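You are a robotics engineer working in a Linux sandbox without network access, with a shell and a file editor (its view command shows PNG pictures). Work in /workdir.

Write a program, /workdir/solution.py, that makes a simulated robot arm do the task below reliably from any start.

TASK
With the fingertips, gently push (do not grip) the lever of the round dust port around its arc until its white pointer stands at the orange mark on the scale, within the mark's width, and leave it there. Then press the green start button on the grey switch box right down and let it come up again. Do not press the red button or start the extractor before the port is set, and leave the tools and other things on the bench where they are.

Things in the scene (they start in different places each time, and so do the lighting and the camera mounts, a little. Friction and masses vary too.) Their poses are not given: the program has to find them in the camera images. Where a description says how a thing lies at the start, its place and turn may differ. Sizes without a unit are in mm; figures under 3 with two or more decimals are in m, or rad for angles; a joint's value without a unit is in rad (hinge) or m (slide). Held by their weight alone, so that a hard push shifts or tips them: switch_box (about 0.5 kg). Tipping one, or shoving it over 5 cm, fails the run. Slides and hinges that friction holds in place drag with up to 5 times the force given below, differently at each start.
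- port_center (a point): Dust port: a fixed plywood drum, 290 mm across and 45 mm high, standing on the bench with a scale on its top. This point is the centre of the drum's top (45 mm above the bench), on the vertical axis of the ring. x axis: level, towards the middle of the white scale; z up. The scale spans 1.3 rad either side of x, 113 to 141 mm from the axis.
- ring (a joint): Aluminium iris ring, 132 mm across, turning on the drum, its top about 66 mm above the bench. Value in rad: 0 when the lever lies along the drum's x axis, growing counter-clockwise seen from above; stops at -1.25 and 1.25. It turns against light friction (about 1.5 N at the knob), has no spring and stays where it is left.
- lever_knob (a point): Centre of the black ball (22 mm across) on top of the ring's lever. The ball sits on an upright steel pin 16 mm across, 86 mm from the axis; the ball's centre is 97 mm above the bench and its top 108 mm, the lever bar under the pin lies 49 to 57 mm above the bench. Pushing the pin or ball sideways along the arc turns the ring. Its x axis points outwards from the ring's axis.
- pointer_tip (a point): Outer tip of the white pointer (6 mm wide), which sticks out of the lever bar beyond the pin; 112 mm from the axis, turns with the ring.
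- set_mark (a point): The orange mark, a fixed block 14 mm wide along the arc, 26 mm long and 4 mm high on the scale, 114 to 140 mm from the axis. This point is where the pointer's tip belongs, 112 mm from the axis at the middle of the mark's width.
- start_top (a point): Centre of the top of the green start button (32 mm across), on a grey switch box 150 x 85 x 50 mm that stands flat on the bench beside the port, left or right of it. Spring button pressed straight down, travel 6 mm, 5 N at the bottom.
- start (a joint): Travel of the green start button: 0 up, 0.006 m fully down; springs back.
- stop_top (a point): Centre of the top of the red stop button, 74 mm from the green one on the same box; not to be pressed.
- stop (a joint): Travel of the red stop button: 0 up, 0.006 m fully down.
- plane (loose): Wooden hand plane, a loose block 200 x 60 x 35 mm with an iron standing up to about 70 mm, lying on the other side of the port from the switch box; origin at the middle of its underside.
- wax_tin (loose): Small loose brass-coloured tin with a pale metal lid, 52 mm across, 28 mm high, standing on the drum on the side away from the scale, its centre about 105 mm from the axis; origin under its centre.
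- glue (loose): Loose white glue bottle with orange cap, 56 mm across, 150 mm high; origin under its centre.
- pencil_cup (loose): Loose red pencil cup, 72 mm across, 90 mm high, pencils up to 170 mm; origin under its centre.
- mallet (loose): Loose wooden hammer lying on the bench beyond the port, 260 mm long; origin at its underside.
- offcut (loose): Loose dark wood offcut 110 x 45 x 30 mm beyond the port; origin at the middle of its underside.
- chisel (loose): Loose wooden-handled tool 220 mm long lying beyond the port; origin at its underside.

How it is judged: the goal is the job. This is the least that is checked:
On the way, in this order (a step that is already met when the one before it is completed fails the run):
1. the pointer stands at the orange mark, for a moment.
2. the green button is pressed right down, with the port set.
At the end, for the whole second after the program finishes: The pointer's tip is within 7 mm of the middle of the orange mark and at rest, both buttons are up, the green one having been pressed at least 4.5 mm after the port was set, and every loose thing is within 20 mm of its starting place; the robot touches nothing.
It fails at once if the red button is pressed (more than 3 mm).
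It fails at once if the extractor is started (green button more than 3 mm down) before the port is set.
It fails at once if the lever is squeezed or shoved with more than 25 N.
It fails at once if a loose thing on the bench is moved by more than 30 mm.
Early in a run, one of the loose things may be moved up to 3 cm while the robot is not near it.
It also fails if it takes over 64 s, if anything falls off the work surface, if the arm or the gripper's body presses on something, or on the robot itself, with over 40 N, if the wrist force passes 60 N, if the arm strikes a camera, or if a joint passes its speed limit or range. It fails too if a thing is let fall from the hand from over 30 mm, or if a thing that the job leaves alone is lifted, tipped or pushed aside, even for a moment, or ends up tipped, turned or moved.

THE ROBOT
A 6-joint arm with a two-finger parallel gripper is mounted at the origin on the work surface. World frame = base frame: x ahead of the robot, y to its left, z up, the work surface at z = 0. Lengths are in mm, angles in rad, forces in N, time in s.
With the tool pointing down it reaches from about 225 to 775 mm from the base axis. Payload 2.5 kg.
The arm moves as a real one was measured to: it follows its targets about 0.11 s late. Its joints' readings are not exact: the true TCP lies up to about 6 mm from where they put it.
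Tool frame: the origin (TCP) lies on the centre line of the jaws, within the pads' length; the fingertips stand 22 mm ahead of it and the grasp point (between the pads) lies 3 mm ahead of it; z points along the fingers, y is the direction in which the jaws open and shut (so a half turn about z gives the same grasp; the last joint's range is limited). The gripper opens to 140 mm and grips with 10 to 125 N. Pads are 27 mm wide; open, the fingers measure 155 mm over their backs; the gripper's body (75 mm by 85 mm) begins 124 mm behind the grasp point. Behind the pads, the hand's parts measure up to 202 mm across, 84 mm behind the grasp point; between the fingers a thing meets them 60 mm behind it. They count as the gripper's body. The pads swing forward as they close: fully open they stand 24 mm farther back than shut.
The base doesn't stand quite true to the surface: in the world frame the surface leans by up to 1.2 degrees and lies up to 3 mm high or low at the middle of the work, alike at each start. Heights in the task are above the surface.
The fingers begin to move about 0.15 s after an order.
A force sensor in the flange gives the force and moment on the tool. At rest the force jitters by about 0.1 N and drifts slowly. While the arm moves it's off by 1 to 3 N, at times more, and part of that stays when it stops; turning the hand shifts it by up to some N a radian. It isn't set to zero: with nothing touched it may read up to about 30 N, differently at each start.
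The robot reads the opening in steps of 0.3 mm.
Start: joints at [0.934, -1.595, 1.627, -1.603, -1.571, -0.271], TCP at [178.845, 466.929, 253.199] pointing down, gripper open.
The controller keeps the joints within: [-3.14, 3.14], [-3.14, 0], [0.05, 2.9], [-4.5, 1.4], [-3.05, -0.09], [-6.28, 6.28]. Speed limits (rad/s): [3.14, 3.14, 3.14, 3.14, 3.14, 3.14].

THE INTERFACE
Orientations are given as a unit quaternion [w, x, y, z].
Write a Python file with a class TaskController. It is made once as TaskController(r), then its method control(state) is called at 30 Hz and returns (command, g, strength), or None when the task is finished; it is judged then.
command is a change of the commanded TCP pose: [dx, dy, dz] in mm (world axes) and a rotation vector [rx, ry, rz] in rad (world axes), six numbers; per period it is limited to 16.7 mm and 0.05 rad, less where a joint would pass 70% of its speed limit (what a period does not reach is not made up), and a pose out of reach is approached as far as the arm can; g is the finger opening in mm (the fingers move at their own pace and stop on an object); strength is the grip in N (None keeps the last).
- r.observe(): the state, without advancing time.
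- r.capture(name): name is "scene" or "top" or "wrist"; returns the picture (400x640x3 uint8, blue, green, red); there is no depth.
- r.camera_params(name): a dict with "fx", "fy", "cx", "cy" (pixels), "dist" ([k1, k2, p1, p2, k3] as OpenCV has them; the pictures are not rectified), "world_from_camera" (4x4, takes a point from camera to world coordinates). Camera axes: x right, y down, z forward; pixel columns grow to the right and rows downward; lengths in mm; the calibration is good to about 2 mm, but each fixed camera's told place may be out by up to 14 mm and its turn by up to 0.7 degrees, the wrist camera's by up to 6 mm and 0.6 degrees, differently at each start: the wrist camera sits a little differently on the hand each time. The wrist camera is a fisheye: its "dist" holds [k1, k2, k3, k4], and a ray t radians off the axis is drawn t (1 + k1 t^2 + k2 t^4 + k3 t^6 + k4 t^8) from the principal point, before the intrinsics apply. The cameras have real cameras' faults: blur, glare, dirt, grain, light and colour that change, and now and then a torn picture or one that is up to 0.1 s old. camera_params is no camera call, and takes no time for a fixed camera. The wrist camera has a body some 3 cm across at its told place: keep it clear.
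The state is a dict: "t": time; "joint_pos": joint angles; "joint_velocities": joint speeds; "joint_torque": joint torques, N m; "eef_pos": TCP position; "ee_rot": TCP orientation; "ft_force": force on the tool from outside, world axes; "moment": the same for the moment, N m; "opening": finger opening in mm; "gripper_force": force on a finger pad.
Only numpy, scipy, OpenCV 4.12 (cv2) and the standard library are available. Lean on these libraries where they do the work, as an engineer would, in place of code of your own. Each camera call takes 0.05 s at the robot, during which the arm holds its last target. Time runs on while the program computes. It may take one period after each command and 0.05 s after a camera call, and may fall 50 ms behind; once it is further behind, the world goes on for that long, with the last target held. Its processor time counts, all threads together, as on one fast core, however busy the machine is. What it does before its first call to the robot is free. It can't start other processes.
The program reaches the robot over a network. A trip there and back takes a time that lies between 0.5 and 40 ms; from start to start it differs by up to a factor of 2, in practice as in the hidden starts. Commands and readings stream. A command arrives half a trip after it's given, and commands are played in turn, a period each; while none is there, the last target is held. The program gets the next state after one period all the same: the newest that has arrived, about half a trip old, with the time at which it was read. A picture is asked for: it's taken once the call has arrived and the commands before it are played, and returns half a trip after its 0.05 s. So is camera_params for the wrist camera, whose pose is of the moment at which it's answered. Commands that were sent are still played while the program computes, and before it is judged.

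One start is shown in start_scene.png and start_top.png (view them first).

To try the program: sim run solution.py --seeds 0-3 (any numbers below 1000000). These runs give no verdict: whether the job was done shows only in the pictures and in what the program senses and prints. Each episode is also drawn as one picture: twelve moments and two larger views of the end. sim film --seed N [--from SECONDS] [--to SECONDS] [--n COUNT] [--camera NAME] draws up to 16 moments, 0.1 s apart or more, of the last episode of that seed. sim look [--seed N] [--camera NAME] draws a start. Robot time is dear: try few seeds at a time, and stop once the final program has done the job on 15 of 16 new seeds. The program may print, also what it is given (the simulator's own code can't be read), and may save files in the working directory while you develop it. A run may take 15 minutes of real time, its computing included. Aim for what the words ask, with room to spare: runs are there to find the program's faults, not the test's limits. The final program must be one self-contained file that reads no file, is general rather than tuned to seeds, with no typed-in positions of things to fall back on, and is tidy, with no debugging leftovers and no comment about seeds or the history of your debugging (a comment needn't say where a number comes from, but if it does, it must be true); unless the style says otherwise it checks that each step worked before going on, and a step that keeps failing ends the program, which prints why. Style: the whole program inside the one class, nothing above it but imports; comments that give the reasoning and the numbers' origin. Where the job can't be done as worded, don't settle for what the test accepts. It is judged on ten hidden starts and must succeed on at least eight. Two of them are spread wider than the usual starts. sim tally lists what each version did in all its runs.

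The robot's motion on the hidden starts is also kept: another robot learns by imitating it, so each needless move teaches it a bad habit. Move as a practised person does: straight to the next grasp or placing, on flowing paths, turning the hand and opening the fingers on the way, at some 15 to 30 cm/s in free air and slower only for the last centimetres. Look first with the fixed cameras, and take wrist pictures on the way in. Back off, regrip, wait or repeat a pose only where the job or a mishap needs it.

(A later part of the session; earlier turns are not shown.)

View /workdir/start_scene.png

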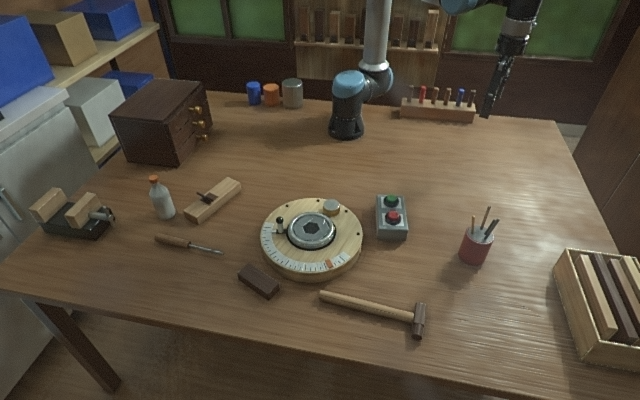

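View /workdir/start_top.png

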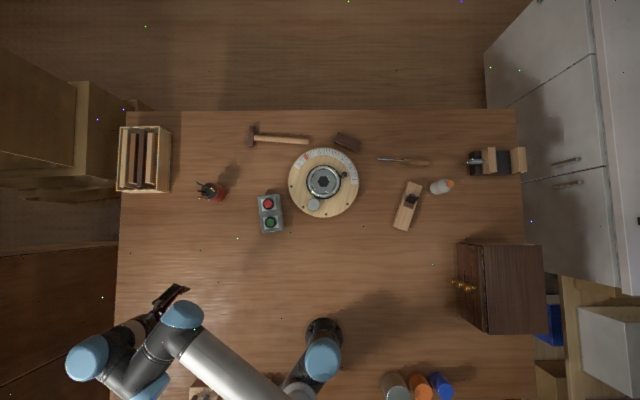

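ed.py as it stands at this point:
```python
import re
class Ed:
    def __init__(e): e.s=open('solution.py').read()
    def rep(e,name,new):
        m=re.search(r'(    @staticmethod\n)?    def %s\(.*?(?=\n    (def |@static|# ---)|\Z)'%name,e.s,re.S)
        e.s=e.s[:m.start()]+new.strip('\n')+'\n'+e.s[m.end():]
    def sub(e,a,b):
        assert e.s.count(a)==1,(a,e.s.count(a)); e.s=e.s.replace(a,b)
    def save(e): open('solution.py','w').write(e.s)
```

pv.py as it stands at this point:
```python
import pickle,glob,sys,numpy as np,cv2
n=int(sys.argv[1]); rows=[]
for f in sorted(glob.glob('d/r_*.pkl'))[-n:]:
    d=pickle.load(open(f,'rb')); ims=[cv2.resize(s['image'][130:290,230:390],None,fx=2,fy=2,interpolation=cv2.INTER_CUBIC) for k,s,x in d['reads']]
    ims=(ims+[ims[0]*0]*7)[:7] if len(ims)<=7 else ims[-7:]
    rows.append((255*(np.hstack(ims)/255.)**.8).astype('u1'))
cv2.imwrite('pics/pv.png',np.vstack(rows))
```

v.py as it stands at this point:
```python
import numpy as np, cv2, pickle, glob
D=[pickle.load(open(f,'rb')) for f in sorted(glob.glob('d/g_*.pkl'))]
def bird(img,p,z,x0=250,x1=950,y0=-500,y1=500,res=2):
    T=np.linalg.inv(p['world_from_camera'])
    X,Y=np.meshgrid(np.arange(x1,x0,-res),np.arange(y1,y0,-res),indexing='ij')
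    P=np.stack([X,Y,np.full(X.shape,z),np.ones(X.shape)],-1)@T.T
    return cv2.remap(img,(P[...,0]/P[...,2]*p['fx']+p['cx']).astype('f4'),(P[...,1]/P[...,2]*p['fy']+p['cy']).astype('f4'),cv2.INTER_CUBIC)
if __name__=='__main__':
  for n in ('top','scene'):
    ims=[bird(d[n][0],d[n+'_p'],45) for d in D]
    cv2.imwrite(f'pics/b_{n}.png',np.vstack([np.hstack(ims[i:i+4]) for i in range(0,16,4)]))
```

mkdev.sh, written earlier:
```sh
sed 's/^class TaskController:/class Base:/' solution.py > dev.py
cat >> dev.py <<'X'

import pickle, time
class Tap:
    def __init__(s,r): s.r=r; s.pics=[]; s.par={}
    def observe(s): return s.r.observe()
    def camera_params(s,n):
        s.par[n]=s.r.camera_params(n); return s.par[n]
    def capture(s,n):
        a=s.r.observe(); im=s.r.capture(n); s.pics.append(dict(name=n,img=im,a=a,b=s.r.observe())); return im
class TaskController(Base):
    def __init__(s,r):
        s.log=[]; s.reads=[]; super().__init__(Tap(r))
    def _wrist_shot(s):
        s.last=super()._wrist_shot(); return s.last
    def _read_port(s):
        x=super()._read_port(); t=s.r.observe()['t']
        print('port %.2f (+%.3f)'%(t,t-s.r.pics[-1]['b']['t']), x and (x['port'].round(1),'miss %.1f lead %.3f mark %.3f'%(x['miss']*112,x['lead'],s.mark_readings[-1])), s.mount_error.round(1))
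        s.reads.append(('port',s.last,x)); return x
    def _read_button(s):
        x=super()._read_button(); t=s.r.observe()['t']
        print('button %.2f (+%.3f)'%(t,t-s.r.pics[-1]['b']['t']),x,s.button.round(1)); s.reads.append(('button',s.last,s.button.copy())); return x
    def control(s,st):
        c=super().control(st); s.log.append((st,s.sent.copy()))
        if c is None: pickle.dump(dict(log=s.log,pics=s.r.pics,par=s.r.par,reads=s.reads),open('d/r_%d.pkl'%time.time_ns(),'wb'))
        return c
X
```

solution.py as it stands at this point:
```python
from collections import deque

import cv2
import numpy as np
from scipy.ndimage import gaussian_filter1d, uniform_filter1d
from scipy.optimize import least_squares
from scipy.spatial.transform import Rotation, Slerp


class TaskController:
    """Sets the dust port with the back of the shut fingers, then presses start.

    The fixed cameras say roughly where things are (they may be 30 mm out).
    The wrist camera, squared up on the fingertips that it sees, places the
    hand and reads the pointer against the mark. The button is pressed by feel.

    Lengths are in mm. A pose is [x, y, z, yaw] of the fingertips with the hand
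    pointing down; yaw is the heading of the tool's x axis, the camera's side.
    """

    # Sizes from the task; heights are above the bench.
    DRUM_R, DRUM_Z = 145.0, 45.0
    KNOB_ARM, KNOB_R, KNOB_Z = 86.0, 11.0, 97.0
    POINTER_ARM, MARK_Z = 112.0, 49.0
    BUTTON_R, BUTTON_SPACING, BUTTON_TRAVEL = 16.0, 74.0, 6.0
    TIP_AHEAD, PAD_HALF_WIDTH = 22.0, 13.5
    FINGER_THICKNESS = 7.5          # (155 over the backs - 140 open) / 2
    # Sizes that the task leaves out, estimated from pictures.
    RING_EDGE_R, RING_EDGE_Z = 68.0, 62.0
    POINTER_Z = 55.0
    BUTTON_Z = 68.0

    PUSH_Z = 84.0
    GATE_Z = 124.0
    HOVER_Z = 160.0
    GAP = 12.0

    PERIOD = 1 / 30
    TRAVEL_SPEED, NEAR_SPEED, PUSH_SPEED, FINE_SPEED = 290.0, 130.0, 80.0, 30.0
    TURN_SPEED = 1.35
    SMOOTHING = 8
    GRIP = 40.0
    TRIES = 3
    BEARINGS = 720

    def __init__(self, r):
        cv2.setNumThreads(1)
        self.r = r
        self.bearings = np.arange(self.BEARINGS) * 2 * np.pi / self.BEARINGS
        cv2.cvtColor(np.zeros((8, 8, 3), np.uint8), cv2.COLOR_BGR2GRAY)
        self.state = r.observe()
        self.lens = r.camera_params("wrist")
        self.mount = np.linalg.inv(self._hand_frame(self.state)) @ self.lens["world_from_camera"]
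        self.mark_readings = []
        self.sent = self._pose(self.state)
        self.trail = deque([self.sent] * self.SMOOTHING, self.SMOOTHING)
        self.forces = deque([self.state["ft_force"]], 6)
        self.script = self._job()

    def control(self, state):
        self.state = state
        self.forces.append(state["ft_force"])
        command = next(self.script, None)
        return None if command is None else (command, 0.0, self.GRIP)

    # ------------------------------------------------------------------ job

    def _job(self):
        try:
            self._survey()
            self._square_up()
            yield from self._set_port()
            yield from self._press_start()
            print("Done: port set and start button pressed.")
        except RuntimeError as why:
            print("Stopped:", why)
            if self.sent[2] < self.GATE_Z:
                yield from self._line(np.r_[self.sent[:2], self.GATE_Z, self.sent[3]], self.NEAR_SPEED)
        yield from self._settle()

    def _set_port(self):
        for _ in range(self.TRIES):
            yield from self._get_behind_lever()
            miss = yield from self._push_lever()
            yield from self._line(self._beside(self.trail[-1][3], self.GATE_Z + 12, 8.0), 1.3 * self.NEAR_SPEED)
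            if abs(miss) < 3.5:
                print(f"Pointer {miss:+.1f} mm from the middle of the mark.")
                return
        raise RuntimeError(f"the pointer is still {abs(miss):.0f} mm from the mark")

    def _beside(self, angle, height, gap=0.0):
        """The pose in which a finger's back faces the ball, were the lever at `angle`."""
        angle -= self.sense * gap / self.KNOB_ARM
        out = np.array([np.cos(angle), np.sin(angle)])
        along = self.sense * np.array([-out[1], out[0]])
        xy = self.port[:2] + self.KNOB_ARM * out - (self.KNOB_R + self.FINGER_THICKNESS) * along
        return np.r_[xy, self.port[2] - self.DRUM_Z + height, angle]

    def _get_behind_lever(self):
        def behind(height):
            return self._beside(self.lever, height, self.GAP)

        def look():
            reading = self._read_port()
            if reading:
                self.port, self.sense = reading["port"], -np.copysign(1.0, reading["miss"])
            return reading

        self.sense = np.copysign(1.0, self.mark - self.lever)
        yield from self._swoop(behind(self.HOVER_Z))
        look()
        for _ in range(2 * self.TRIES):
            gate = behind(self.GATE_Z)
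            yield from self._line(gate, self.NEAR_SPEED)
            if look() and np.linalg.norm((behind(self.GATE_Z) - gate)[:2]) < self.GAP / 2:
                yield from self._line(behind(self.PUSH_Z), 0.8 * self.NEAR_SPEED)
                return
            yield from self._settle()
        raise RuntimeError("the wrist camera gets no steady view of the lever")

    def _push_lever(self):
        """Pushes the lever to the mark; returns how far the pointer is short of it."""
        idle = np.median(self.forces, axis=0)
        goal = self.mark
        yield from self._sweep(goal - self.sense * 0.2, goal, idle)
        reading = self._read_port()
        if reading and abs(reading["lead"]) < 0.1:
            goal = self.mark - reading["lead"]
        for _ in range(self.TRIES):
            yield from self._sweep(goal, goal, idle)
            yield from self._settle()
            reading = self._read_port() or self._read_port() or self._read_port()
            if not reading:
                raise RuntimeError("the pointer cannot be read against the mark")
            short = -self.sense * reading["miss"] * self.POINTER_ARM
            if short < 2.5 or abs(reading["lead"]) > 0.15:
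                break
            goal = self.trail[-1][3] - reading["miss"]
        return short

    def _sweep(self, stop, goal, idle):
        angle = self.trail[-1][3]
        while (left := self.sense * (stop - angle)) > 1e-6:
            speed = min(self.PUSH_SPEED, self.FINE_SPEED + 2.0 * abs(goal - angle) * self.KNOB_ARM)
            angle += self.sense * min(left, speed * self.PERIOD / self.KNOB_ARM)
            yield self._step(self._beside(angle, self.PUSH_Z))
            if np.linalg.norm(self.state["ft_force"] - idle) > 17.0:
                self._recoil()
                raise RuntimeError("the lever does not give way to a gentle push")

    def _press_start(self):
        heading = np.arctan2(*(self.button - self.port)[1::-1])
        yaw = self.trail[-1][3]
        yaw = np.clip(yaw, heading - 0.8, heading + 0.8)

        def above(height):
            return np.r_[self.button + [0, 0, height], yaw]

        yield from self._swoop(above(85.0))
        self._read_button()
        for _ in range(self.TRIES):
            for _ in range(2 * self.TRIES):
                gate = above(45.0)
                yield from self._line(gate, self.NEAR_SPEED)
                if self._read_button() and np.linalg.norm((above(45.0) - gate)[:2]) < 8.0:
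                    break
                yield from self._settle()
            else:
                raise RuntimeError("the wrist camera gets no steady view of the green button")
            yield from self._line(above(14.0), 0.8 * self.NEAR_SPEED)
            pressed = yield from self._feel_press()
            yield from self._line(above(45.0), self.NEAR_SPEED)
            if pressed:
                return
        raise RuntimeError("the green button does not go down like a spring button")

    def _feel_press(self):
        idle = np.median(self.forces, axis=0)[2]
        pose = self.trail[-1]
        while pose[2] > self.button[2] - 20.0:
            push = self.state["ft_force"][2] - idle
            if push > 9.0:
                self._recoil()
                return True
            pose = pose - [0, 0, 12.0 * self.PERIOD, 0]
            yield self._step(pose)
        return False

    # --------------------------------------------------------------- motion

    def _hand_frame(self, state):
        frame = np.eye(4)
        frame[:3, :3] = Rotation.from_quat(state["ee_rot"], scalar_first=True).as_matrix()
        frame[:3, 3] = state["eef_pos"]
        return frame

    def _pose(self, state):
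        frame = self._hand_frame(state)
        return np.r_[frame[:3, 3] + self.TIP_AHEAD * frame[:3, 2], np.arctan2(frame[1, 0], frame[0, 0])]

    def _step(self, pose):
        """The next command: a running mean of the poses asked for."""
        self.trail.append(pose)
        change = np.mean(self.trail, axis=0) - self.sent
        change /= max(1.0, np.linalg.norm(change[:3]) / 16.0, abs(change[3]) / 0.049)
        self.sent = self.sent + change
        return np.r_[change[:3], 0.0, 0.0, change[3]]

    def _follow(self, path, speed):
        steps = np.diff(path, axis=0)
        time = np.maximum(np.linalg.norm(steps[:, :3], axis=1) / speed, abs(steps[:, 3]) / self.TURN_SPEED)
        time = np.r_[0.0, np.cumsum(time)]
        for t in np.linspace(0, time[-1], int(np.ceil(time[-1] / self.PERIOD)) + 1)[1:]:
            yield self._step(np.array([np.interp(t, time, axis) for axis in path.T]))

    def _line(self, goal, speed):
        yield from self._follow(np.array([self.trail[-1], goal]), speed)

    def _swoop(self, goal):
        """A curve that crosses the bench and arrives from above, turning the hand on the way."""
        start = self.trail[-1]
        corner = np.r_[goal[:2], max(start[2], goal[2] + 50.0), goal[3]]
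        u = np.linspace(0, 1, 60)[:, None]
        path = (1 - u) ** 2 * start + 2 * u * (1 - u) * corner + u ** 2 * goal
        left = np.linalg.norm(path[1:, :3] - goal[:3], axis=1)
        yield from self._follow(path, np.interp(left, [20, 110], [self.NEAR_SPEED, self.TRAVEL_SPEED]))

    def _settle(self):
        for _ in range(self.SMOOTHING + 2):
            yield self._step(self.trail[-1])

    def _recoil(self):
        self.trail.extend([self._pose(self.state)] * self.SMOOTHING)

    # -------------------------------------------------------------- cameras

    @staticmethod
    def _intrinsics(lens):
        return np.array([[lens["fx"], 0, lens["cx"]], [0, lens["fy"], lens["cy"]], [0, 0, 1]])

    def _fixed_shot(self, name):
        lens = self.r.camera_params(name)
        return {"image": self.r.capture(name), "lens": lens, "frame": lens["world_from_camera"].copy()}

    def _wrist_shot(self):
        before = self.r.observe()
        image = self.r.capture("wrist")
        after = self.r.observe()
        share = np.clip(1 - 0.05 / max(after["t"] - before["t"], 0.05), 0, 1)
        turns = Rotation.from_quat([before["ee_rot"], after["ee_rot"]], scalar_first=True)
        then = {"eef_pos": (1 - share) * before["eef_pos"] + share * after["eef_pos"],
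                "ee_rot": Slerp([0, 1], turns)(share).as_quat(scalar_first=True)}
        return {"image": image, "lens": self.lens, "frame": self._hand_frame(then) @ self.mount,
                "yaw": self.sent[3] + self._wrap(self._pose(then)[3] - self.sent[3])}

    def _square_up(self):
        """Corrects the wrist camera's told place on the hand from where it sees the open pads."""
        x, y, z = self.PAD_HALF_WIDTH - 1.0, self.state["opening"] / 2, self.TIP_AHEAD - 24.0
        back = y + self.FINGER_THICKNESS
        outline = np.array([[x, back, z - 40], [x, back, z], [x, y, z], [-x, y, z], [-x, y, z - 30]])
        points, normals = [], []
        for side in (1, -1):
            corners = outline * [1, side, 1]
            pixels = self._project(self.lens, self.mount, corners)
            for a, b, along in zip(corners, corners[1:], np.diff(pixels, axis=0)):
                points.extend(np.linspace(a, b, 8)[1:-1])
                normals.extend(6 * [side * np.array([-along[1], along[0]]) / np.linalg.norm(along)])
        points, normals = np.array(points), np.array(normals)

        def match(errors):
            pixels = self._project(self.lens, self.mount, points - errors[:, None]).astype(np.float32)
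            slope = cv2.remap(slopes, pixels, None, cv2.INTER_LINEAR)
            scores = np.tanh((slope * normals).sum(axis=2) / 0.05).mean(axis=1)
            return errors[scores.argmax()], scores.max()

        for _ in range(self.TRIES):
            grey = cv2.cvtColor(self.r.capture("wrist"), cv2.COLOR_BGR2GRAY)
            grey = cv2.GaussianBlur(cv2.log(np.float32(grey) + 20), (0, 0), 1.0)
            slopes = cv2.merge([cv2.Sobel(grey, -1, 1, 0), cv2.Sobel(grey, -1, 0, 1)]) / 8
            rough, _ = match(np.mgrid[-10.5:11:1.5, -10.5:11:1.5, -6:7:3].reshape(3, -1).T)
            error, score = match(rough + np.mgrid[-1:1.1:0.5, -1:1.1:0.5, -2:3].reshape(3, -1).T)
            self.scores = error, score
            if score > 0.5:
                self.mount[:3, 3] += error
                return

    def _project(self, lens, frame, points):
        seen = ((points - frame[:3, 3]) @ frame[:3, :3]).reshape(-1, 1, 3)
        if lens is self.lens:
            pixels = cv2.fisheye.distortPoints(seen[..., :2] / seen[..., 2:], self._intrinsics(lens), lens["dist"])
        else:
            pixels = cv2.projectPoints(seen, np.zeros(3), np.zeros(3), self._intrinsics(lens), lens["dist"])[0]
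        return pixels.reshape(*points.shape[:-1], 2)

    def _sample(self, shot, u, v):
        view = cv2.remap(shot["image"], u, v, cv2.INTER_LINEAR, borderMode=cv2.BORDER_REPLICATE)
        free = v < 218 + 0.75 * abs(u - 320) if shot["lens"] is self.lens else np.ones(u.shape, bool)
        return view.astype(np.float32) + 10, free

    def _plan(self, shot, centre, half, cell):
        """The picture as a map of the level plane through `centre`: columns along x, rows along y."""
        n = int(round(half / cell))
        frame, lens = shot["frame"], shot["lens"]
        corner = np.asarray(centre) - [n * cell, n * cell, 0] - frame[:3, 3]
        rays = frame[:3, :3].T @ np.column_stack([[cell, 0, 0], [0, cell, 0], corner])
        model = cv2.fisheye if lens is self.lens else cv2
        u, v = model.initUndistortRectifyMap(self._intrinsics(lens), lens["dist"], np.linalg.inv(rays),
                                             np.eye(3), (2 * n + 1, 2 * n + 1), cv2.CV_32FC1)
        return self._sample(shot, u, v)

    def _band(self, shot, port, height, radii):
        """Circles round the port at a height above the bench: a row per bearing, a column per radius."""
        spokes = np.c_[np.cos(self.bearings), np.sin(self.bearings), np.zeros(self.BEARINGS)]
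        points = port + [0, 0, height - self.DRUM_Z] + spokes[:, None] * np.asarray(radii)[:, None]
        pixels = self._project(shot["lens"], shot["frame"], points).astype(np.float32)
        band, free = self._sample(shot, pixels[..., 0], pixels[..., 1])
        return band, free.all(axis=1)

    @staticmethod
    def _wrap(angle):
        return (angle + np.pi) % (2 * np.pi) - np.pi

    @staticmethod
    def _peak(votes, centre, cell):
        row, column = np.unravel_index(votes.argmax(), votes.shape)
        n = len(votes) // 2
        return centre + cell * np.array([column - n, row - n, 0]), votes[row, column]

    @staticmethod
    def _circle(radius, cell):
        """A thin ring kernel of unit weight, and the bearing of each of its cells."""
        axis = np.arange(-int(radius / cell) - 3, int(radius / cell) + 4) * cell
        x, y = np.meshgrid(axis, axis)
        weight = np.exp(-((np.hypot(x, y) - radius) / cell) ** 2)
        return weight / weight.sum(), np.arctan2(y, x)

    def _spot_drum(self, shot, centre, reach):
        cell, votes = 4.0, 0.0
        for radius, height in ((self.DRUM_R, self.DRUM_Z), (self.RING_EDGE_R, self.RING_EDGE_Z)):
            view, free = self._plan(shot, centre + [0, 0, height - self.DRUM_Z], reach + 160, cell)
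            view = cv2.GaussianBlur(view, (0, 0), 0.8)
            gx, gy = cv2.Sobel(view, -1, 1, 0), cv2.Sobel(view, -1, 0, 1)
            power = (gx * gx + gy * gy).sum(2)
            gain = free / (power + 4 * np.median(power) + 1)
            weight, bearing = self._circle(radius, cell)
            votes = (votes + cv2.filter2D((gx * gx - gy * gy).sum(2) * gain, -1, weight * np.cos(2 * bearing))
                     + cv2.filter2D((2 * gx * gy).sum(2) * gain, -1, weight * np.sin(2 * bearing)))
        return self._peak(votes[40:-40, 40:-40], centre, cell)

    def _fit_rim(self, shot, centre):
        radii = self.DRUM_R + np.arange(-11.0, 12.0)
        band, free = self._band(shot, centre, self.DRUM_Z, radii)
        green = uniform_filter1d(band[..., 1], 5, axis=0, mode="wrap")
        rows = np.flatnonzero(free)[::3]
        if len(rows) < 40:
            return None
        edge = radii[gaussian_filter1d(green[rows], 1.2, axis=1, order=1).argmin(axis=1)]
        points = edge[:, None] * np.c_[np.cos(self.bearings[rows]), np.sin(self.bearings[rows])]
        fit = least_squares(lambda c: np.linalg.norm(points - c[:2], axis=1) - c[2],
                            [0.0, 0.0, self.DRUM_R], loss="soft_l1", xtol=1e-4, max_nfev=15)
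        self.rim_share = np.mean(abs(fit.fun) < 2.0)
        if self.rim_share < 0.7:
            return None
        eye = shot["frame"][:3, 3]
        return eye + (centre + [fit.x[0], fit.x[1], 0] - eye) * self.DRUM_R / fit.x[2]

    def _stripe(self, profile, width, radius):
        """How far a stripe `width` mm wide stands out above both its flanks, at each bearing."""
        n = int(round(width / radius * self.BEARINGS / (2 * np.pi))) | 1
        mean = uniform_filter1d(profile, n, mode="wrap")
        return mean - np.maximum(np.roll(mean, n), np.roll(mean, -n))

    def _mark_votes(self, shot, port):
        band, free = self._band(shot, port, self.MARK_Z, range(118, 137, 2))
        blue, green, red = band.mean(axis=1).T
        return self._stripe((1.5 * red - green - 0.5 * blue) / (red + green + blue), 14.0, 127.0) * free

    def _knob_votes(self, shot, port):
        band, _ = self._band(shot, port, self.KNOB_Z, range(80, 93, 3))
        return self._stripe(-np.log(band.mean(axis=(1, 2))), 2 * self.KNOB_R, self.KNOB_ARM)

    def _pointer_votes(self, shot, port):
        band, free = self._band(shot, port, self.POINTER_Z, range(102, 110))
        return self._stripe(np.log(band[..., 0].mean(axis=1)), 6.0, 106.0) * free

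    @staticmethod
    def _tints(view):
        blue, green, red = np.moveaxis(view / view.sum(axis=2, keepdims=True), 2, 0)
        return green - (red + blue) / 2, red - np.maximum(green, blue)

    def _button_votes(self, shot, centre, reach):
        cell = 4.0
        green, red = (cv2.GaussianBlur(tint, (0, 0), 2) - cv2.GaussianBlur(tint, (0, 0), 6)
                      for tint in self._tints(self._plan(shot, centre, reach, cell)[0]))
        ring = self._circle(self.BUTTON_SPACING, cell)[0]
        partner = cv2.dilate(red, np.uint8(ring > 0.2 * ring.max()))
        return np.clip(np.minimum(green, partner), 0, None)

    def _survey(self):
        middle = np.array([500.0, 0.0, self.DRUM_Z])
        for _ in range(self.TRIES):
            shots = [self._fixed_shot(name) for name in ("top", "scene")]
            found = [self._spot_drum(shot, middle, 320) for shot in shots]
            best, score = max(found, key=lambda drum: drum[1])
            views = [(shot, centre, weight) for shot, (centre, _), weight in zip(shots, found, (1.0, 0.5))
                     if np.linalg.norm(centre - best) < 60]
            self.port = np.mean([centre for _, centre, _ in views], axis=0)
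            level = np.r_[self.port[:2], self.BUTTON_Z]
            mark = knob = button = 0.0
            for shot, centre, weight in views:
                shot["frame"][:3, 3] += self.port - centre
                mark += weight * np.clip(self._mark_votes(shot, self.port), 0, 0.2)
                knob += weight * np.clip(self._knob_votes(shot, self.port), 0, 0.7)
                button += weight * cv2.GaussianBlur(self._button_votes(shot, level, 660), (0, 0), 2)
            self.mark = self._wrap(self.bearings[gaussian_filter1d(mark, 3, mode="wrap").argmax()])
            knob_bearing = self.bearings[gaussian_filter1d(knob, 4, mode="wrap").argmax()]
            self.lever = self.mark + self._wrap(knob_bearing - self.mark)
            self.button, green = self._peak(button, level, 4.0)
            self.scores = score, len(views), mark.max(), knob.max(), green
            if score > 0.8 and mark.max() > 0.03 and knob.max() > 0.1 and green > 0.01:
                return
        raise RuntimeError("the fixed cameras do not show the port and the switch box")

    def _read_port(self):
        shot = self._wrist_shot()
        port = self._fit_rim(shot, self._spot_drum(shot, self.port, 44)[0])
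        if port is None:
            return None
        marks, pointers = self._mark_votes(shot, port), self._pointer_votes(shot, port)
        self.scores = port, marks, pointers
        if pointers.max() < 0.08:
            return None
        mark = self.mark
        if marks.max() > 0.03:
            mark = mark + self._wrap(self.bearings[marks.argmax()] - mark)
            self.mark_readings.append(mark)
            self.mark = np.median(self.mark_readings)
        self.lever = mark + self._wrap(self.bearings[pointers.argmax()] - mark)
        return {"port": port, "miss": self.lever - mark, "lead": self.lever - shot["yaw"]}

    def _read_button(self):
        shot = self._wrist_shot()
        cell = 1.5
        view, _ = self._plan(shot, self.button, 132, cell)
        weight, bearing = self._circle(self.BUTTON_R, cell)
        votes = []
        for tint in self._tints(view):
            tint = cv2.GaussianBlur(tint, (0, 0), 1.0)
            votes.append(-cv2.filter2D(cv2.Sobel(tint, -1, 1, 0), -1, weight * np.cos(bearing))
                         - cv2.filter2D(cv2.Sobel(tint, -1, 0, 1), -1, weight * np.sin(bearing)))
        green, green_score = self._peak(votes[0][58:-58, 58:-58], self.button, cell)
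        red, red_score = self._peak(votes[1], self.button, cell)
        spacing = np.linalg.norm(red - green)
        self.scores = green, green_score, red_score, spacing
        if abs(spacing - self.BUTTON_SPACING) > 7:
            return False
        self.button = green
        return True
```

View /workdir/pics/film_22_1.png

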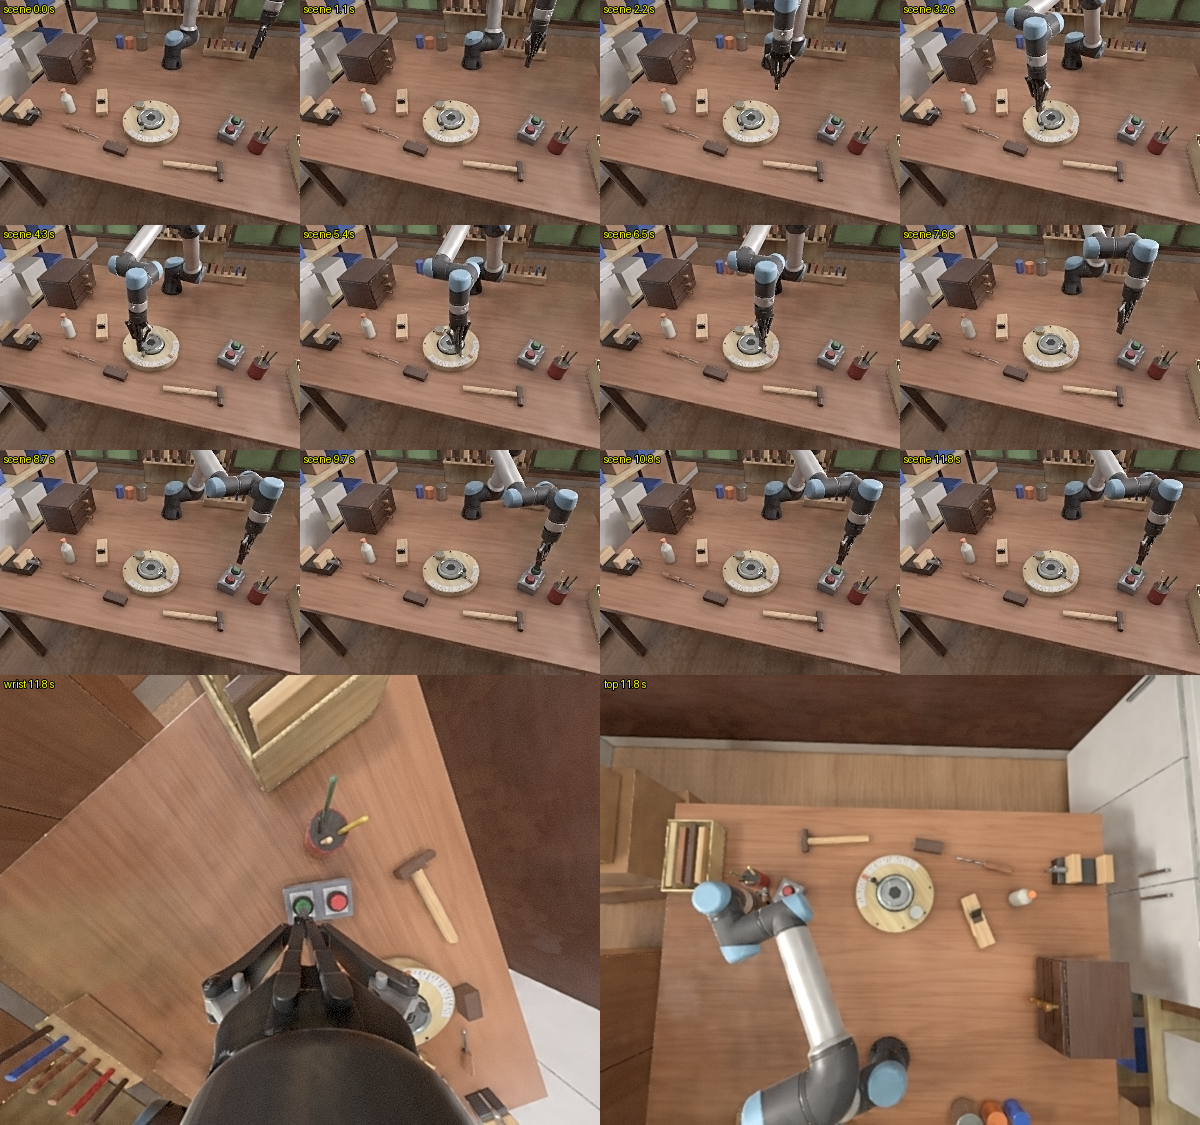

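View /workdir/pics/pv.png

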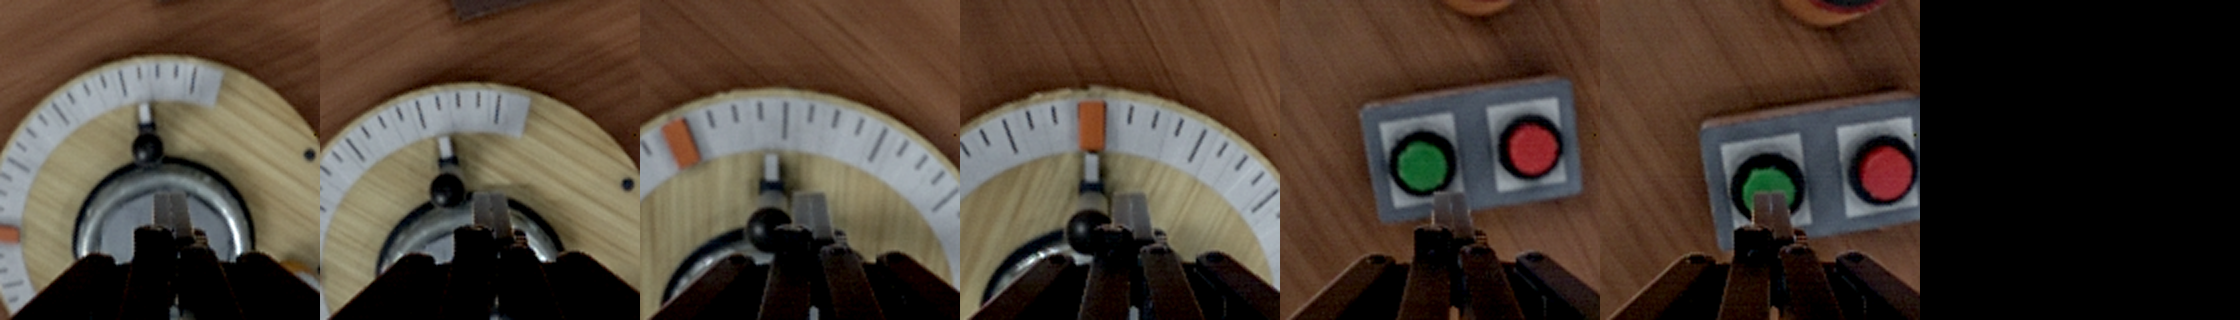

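```bash
cd /workdir; python3 - <<'E'
from ed import Ed
e=Ed()
e.rep('_peak','''
    @staticmethod
    def _peak(votes, centre, cell):
        """Where a square map round `centre` peaks, to a fraction of a cell, and how high."""
        row, column = np.unravel_index(votes.argmax(), votes.shape)
        labels, _ = label(votes >= 0.8 * votes[row, column])
        spot = center_of_mass(votes - 0.8 * votes[row, column] + 1e-9, labels, labels[row, column])
        return centre + cell * np.r_[np.flip(spot) - len(votes) // 2, 0], votes[row, column]
''')
e.sub("import gaussian_filter1d, uniform","import center_of_mass, gaussian_filter1d, label, uniform")
e.sub("BUTTON_Z = 68.0","BUTTON_Z = 75.0")
e.sub("above(14.0)","above(17.0)")
e.sub("self.button[2] - 20.0","self.button[2] - 25.0")
e.sub("self.scores = green, green_score, red_score, spacing","""eye = shot["frame"][:3, 3]
        self.scores = green, green_score, red_score, spacing, eye[2] + (green[2] - eye[2]) * 74 / spacing""")
e.save()
E
sed -i 's/x,s.button.round(1));/x,s.button.round(1),np.round(s.scores[1:],2));/' mkdev.sh; sh mkdev.sh; sim run dev.py --seeds 8-11
cat > fz.py <<'E'
import pickle,glob,sys,numpy as np
for f in sorted(glob.glob('d/r_*.pkl'))[-int(sys.argv[1]):]:
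    d=pickle.load(open(f,'rb')); L=d['log']; tb=[p['b']['t'] for p in d['pics']][-1]
    t=np.array([s['t'] for s,c in L]); P=np.array([s['eef_pos']-[0,0,22] for s,c in L]); F=np.array([s['ft_force'] for s,c in L])
    i0=np.searchsorted(t,tb); k=i0+P[i0:,2].argmin(); z=P[i0:k,2]-P[k,2]; fz=F[i0:k,2]; base=np.median(fz[z>7])
    prof=[np.mean(fz[(z>=a)&(z<a+1)])-base if ((z>=a)&(z<a+1)).any() else np.nan for a in range(9)]
    rp=[x for kk,s,x in d['reads'] if kk=='port' and x]
    print('top',(P[k]+[0,0,6.1]).round(1),'est',d['reads'][-1][2].round(1),'port',rp[-1]['port'].round(0),'peak %.1f'%(F[i0:,2].max()-base),np.round(prof,1),'T %.1f'%t[-1])
E
python3 fz.py 5; python3 pv.py 4
```

View /workdir/pics/pv.png

```text
seed 8: ran (12.99 s)
  peaks (forces smoothed over 0.04 s; joint_speed as a share of its limit): {'wrist_N': 14.83, 'joint_speed': 0.25}
  printed:
    port 2.63 (+0.000) (array([493.3,  75.1,  45.6]), 'miss -158.3 lead 0.067 mark 0.942')
    port 2.99 (+0.000) (array([493.6,  75.3,  45. ]), 'miss -159.3 lead 0.117 mark 0.942')
    port 4.95 (+0.000) (array([493.5,  76.8,  46.7]), 'miss -44.0 lead -0.029 mark 0.934')
    port 5.78 (+0.000) (array([493. ,  76.9,  46.6]), 'miss 0.0 lead -0.026 mark 0.942')
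    Pointer -0.0 mm from the middle of the mark.
    button 7.68 (+0.000) True [ 525.9 -211.2   75. ] [ 0.36  0.61 71.18 62.24]
    button 8.08 (+0.000) True [ 526.7 -212.    75. ] [ 0.28  0.7  70.29 59.62]
    Done: port set and start button pressed.
seed 9: ran (20.32 s)
  peaks (forces smoothed over 0.04 s; joint_speed as a share of its limit): {'wrist_N': 1.53, 'joint_speed': 0.43}
  printed:
    port 3.28 (+0.000) (array([639.9, -82.1,  41.4]), 'miss 199.4 lead 6.352 mark 3.368')
    port 8.22 (+0.000) (array([639.6, -81.7,  42.8]), 'miss -11.7 lead -1.720 mark 3.386')
    port 10.22 (+0.000) (array([637.4, -81. ,  40.9]), 'miss 199.4 lead 1.730 mark 3.386')
    port 12.22 (+0.000) (array([639.9, -82. ,  42.4]), 'miss -14.7 lead -1.746 mark 3.395')
    port 14.24 (+0.000) (array([638.2, -80.7,  40.9]), 'miss 198.4 lead 1.740 mark 3.395')
    port 16.27 (+0.000) (array([640. , -82.1,  42.6]), 'miss -13.7 lead -1.750 mark 3.386')
    port 18.31 (+0.000) (array([630.8, -82.7,  41.1]), 'miss 187.7 lead 1.654 mark 3.386')
    Stopped: the wrist camera gets no steady view of the lever
seed 10: ran (13.84 s, 0.05 s of it while the program computed)
  peaks (forces smoothed over 0.04 s; joint_speed as a share of its limit): {'wrist_N': 13.57, 'joint_speed': 0.26}
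  printed:
    port 3.27 (+0.000) (array([ 548.1, -134.4,   41.1]), 'miss -182.8 lead 0.048 mark 0.297')
    port 3.67 (+0.000) (array([ 547.7, -133.9,   40.3]), 'miss -182.8 lead 0.122 mark 0.297')
    port 5.83 (+0.000) (array([ 546.6, -132.4,   42.9]), 'miss -45.0 lead -0.013 mark 0.297')
    port 6.63 (+0.000) (array([ 546. , -132.5,   43. ]), 'miss 0.0 lead -0.010 mark 0.297')
    Pointer -0.0 mm from the middle of the mark.
    button 8.33 (+0.000) True [ 499.2 -407.2   75. ] [ 0.35  0.59 70.27 57.77]
    button 8.77 (+0.000) True [ 499.5 -409.4   75. ] [ 0.4   0.66 69.52 56.17]
    Done: port set and start button pressed.
seed 11: ran (12.8 s, 0.05 s of it while the program computed)
  peaks (forces smoothed over 0.04 s; joint_speed as a share of its limit): {'wrist_N': 16.16, 'joint_speed': 0.29}
  printed:
    port 3.06 (+0.000) (array([ 462.3, -120. ,   39.8]), 'miss -87.0 lead 0.017 mark -0.960')
    port 3.45 (+0.000) (array([ 462.3, -119.2,   40.9]), 'miss -88.0 lead 0.110 mark -0.951')
    port 4.71 (+0.000) (array([ 463.5, -119.8,   40.4]), 'miss -47.9 lead -0.041 mark -0.951')
    port 5.53 (+0.000) (array([ 464.3, -119.4,   42.4]), 'miss -1.0 lead -0.046 mark -0.951')
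    Pointer +1.0 mm from the middle of the mark.
    button 8.30 (+0.000) True [436.7 395.6  75. ] [ 0.32  0.47 74.37 76.62]
    button 8.69 (+0.000) True [437.6 397.1  75. ] [ 0.35  0.47 72.77 70.  ]
    Done: port set and start button pressed.
seed 8 drawn, picture: /workdir/pics/film_26_8.png
seed 9 drawn, picture: /workdir/pics/film_26_9.png
seed 10 drawn, picture: /workdir/pics/film_26_10.png
seed 11 drawn, picture: /workdir/pics/film_26_11.png
4 run
top [533.3 402.8  79. ] est [533.  402.5  68. ] port [601. -14.  44.] peak 14.9 [8.5 5.  4.  3.4 2.6 2.1 0.9 0.6 0. ] T 10.5
top [437.8 397.3  79.6] est [437.6 397.1  75. ] port [ 464. -119.   42.] peak 17.1 [7.8 4.1 3.4 2.8 2.3 2.1 1.1 0.5 0.4] T 11.5
top [ 526.8 -212.1   70.7] est [ 526.7 -212.    75. ] port [493.  77.  47.] peak 16.0 [7.4 4.1 4.  3.4 2.5 1.7 0.5 0.6 0. ] T 11.7
top [ 499.6 -409.7   69.2] est [ 499.5 -409.4   75. ] port [ 546. -132.   43.] peak 14.6 [7.5 4.6 3.8 3.2 2.6 2.  1.3 0.3 0.1] T 12.5
numpy/_core/fromnumeric.py:3860: RuntimeWarning: Mean of empty slice.
  return _methods._mean(a, axis=axis, dtype=dtype,
numpy/_core/_methods.py:144: RuntimeWarning: invalid value encountered in scalar divide
  ret = ret.dtype.type(ret / rcount)
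Traceback (most recent call last):
  File "/workdir/fz.py", line 8, in <module>
    print('top',(P[k]+[0,0,6.1]).round(1),'est',d['reads'][-1][2].round(1),'port',rp[-1]['port'].round(0),'peak %.1f'%(F[i0:,2].max()-base),np.round(prof,1),'T %.1f'%t[-1])
                                                ^^^^^^^^^^^^^^^^^^^^^^^
AttributeError: 'dict' object has no attribute 'round'
```

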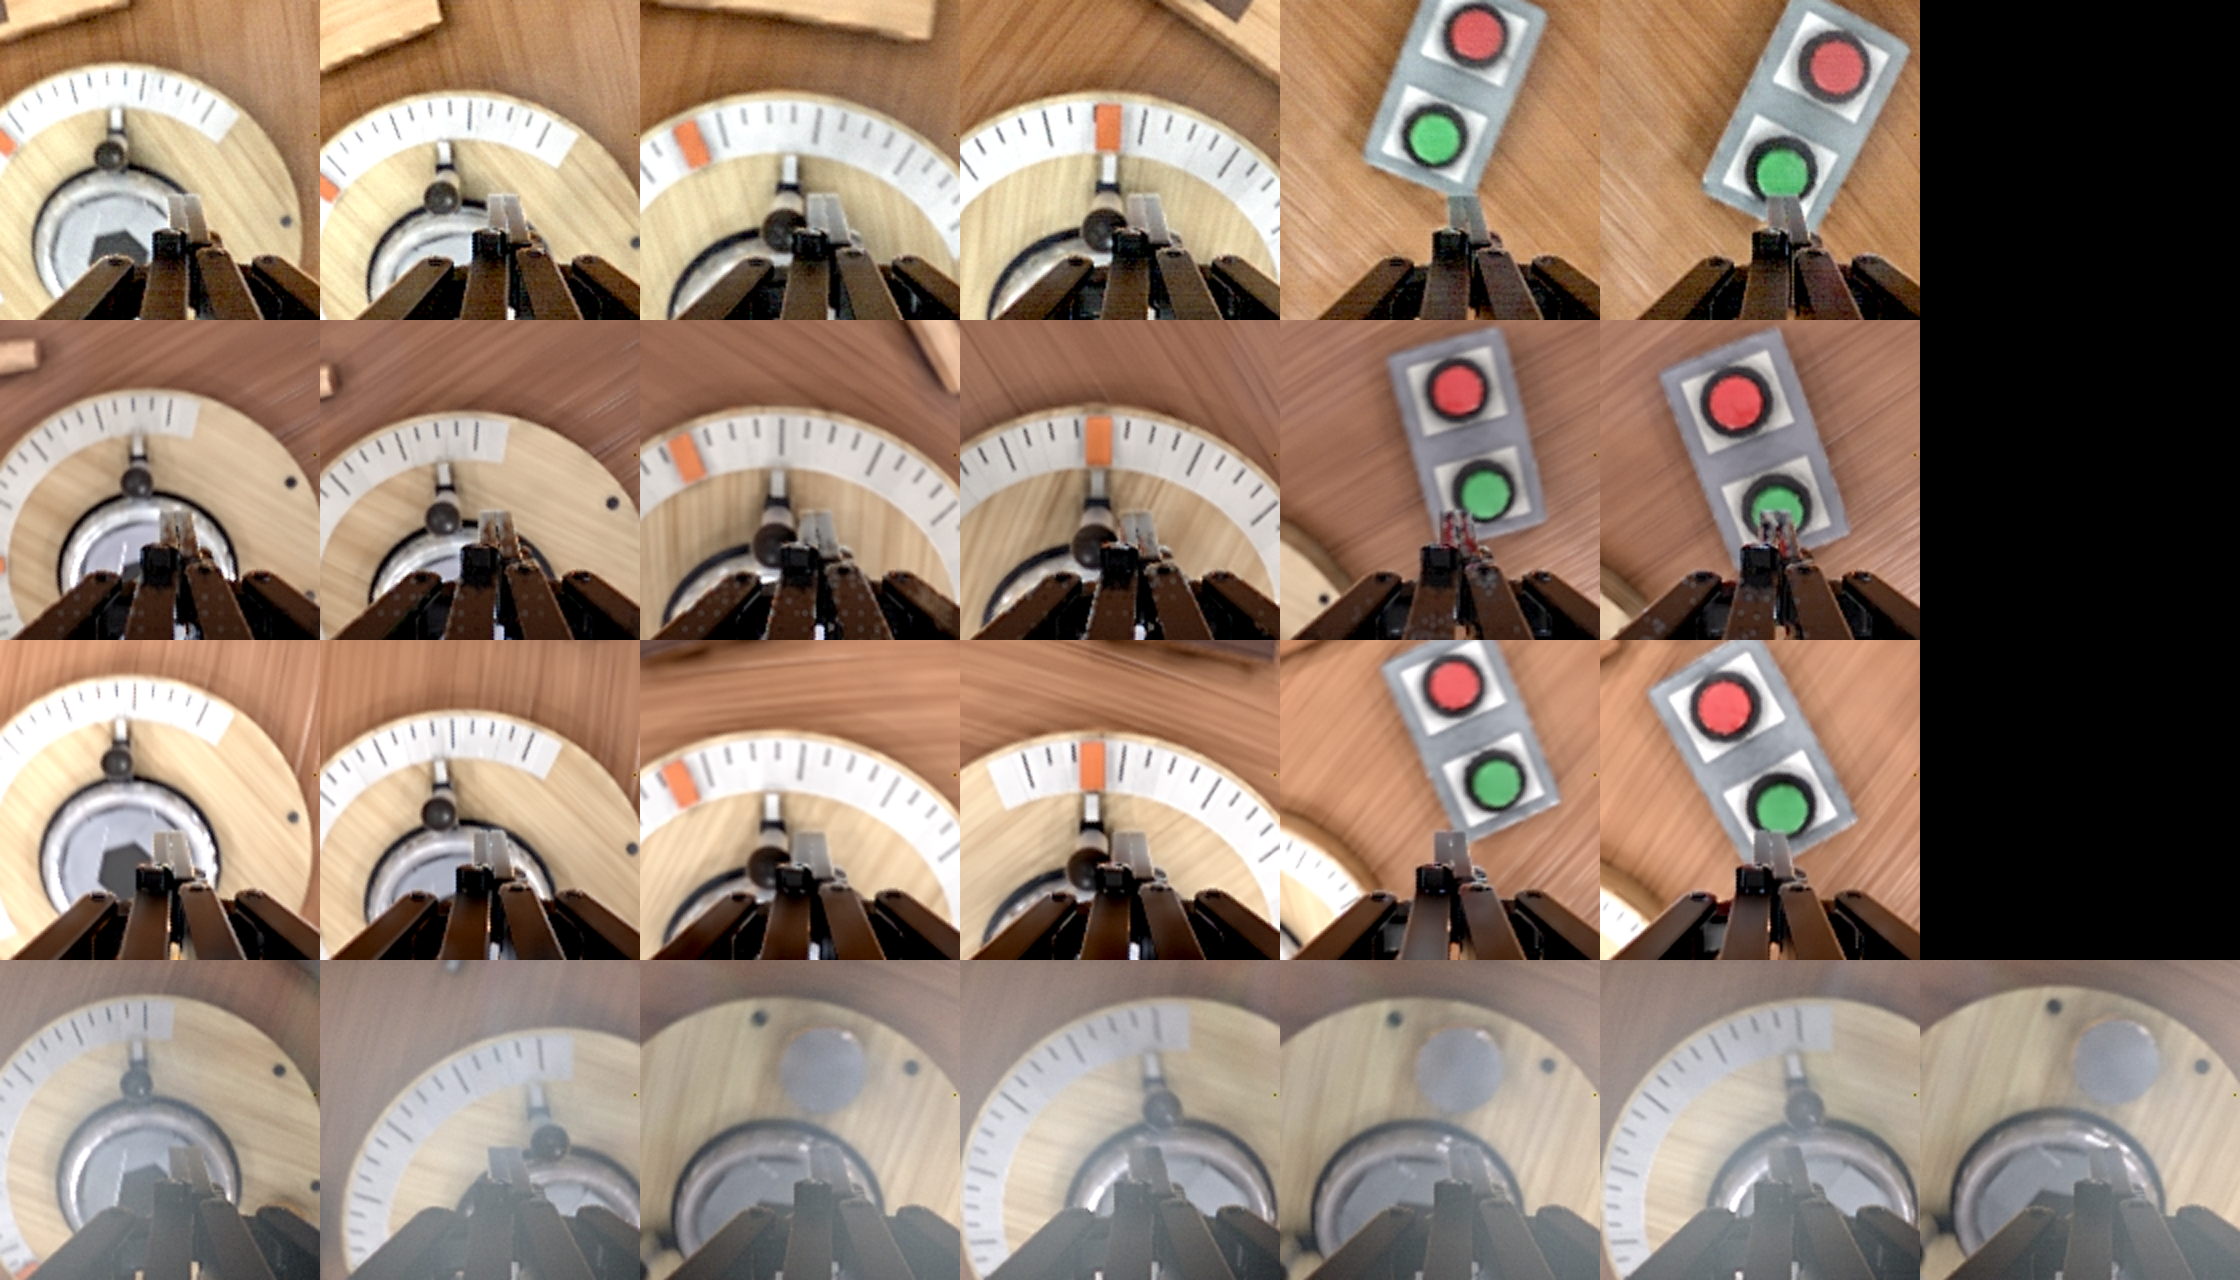

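```bash
cd /workdir; python3 - <<'E'
import pickle,glob,numpy as np,cv2
from scipy.spatial.transform import Rotation as Rot
np.set_printoptions(precision=1,suppress=True,linewidth=200)
for f in sorted(glob.glob('d/r_*.pkl')):
    d=pickle.load(open(f,'rb'));L=d['log']
    F=np.array([Rot.from_quat(s['ee_rot'],scalar_first=True).inv().apply(s['ft_force']) for s,c in L])
    print(F[0]); print(np.array([F[i:i+10].mean(0)-F[0] for i in range(0,min(len(F),260),15)]).T)
from v import D
for i,d in enumerate(D):
    o=[]
    for n in('top','scene','wrist'):
        a,b=[cv2.GaussianBlur(cv2.cvtColor(x,6).astype('f4'),(0,0),1.5) for x in d[n]]
        sh=[cv2.phaseCorrelate(a[k:k+50],b[k:k+50])[0][0] for k in range(0,400,50)]
        o.append(np.abs(sh).max())
    print(i,np.array(o),end=' ')
E
```

```text
[-6.   3.5  3.2]
[[ 0.6 -0.1  0.6 -0.3  1.8  1.4  1.9  1.4 -0.9 -2.9 -2.6 -2.3 -1.3 -0.1 -1.   0.2 -0.1 -0.2]
 [-1.3  0.1  1.   1.9  2.5  4.6  4.   4.6  7.6  6.3  4.8  3.1  1.4 -0.   0.8  0.1  0.6  0.5]
 [-0.3  1.1 -0.2 -1.1 -0.5 -1.1 -0.   0.2 -3.2 -2.  -1.4 -0.6 -0.1 -0.1 -0.9 -0.9 -0.4 -1.1]]
[ 1.5 -6.4  4.3]
[[  0.5  -4.1  -8.5 -11.1 -10.3  -8.2  -7.7  -8.1  -9.1  -5.7  -6.7  -9.9 -11.5  -9.   -7.4  -4.   -3.5  -3.2]
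 [ -0.8  -0.    0.9   4.5   9.3  11.7  13.4  13.7  19.2  17.3  14.7   8.5   4.6   1.8  -0.3  -0.8  -0.7  -0.6]
 [  0.4   0.3   0.4  -0.2  -0.5  -0.8  -1.1  -0.1  -2.3   2.1   4.4  -0.    0.9   0.   -0.2  -0.2  -0.9  -0.3]]
[-0.2 -0.2 -6. ]
[[ 1.2  1.8  0.5 -2.6 -4.1 -6.  -6.6 -6.1 -4.3 -2.3 -2.5  0.4  1.2 -2.5 -6.1 -6.6 -6.6 -6.4]
 [-1.4 -2.8 -5.2 -7.8 -8.8 -7.2 -7.9 -3.2 -1.   1.4  3.1 -0.4 -4.2 -7.9 -8.3 -7.8 -8.3 -8.1]
 [ 0.   1.1  0.2 -0.5 -0.2 -0.5 -0.1 -2.8 -4.5 -4.7 -3.6  2.3 -0.  -0.4 -0.7 -0.8 -0.3 -0.5]]
[12.5 -2.  -7.1]
[[  0.6  -0.6  -5.3 -11.8 -16.8 -22.4 -24.2 -24.5 -22.6 -19.9 -13.8  -9.3  -6.1  -5.1 -11.6 -18.7 -20.2 -19.5]
 [ -1.4  -5.6 -10.3 -13.9 -12.7  -9.9  -6.8  -6.5  -5.5  -8.8 -10.7  -9.2  -8.2 -11.1 -13.2 -11.6 -10.4 -10.9]
 [ -0.4   1.2  -0.4   0.3  -0.4   0.3  -0.2  -0.4  -1.1  -1.   -0.5  -1.1  -0.1   1.   -1.2  -0.5  -0.6   0.2]]
[-3.6 -2.5  5.1]
[[-0.1 -1.2 -2.7 -2.3 -1.2  1.1  3.3 -0.1 -3.1 -2.9  0.3  5.   9.2 11.2 10.7  5.9  1.8  3.9]
 [-0.9  0.9  4.   8.7  9.7 11.6 13.3 12.   7.4  3.4 -0.2 -1.   1.2  5.4  9.8 12.7 13.2 12.5]
 [ 0.4 -0.2  0.6 -0.4 -0.9 -0.9  0.1  0.3 -0.2  0.   0.   0.2  0.3  0.1  0.2  0.8  0.1  1.2]]
0 [0.  0.1 0. ] 1 [0. 0. 0.] 2 [0.5 0.  0. ] 3 [0. 0. 0.] 4 [0. 0. 0.] 5 [0. 0. 0.] 6 [0.2 0.  0.1] 7 [0. 0. 0.] 8 [0.3 0.  0. ] 9 [0.3 0.  0. ] 10 [0. 0. 0.] 11 [0. 0. 0.] 12 [0.  0.  0.4] 13 [0.1 0.  0. ] 14 [0.3 0.  0.1] 15 [0. 0. 0.]
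```

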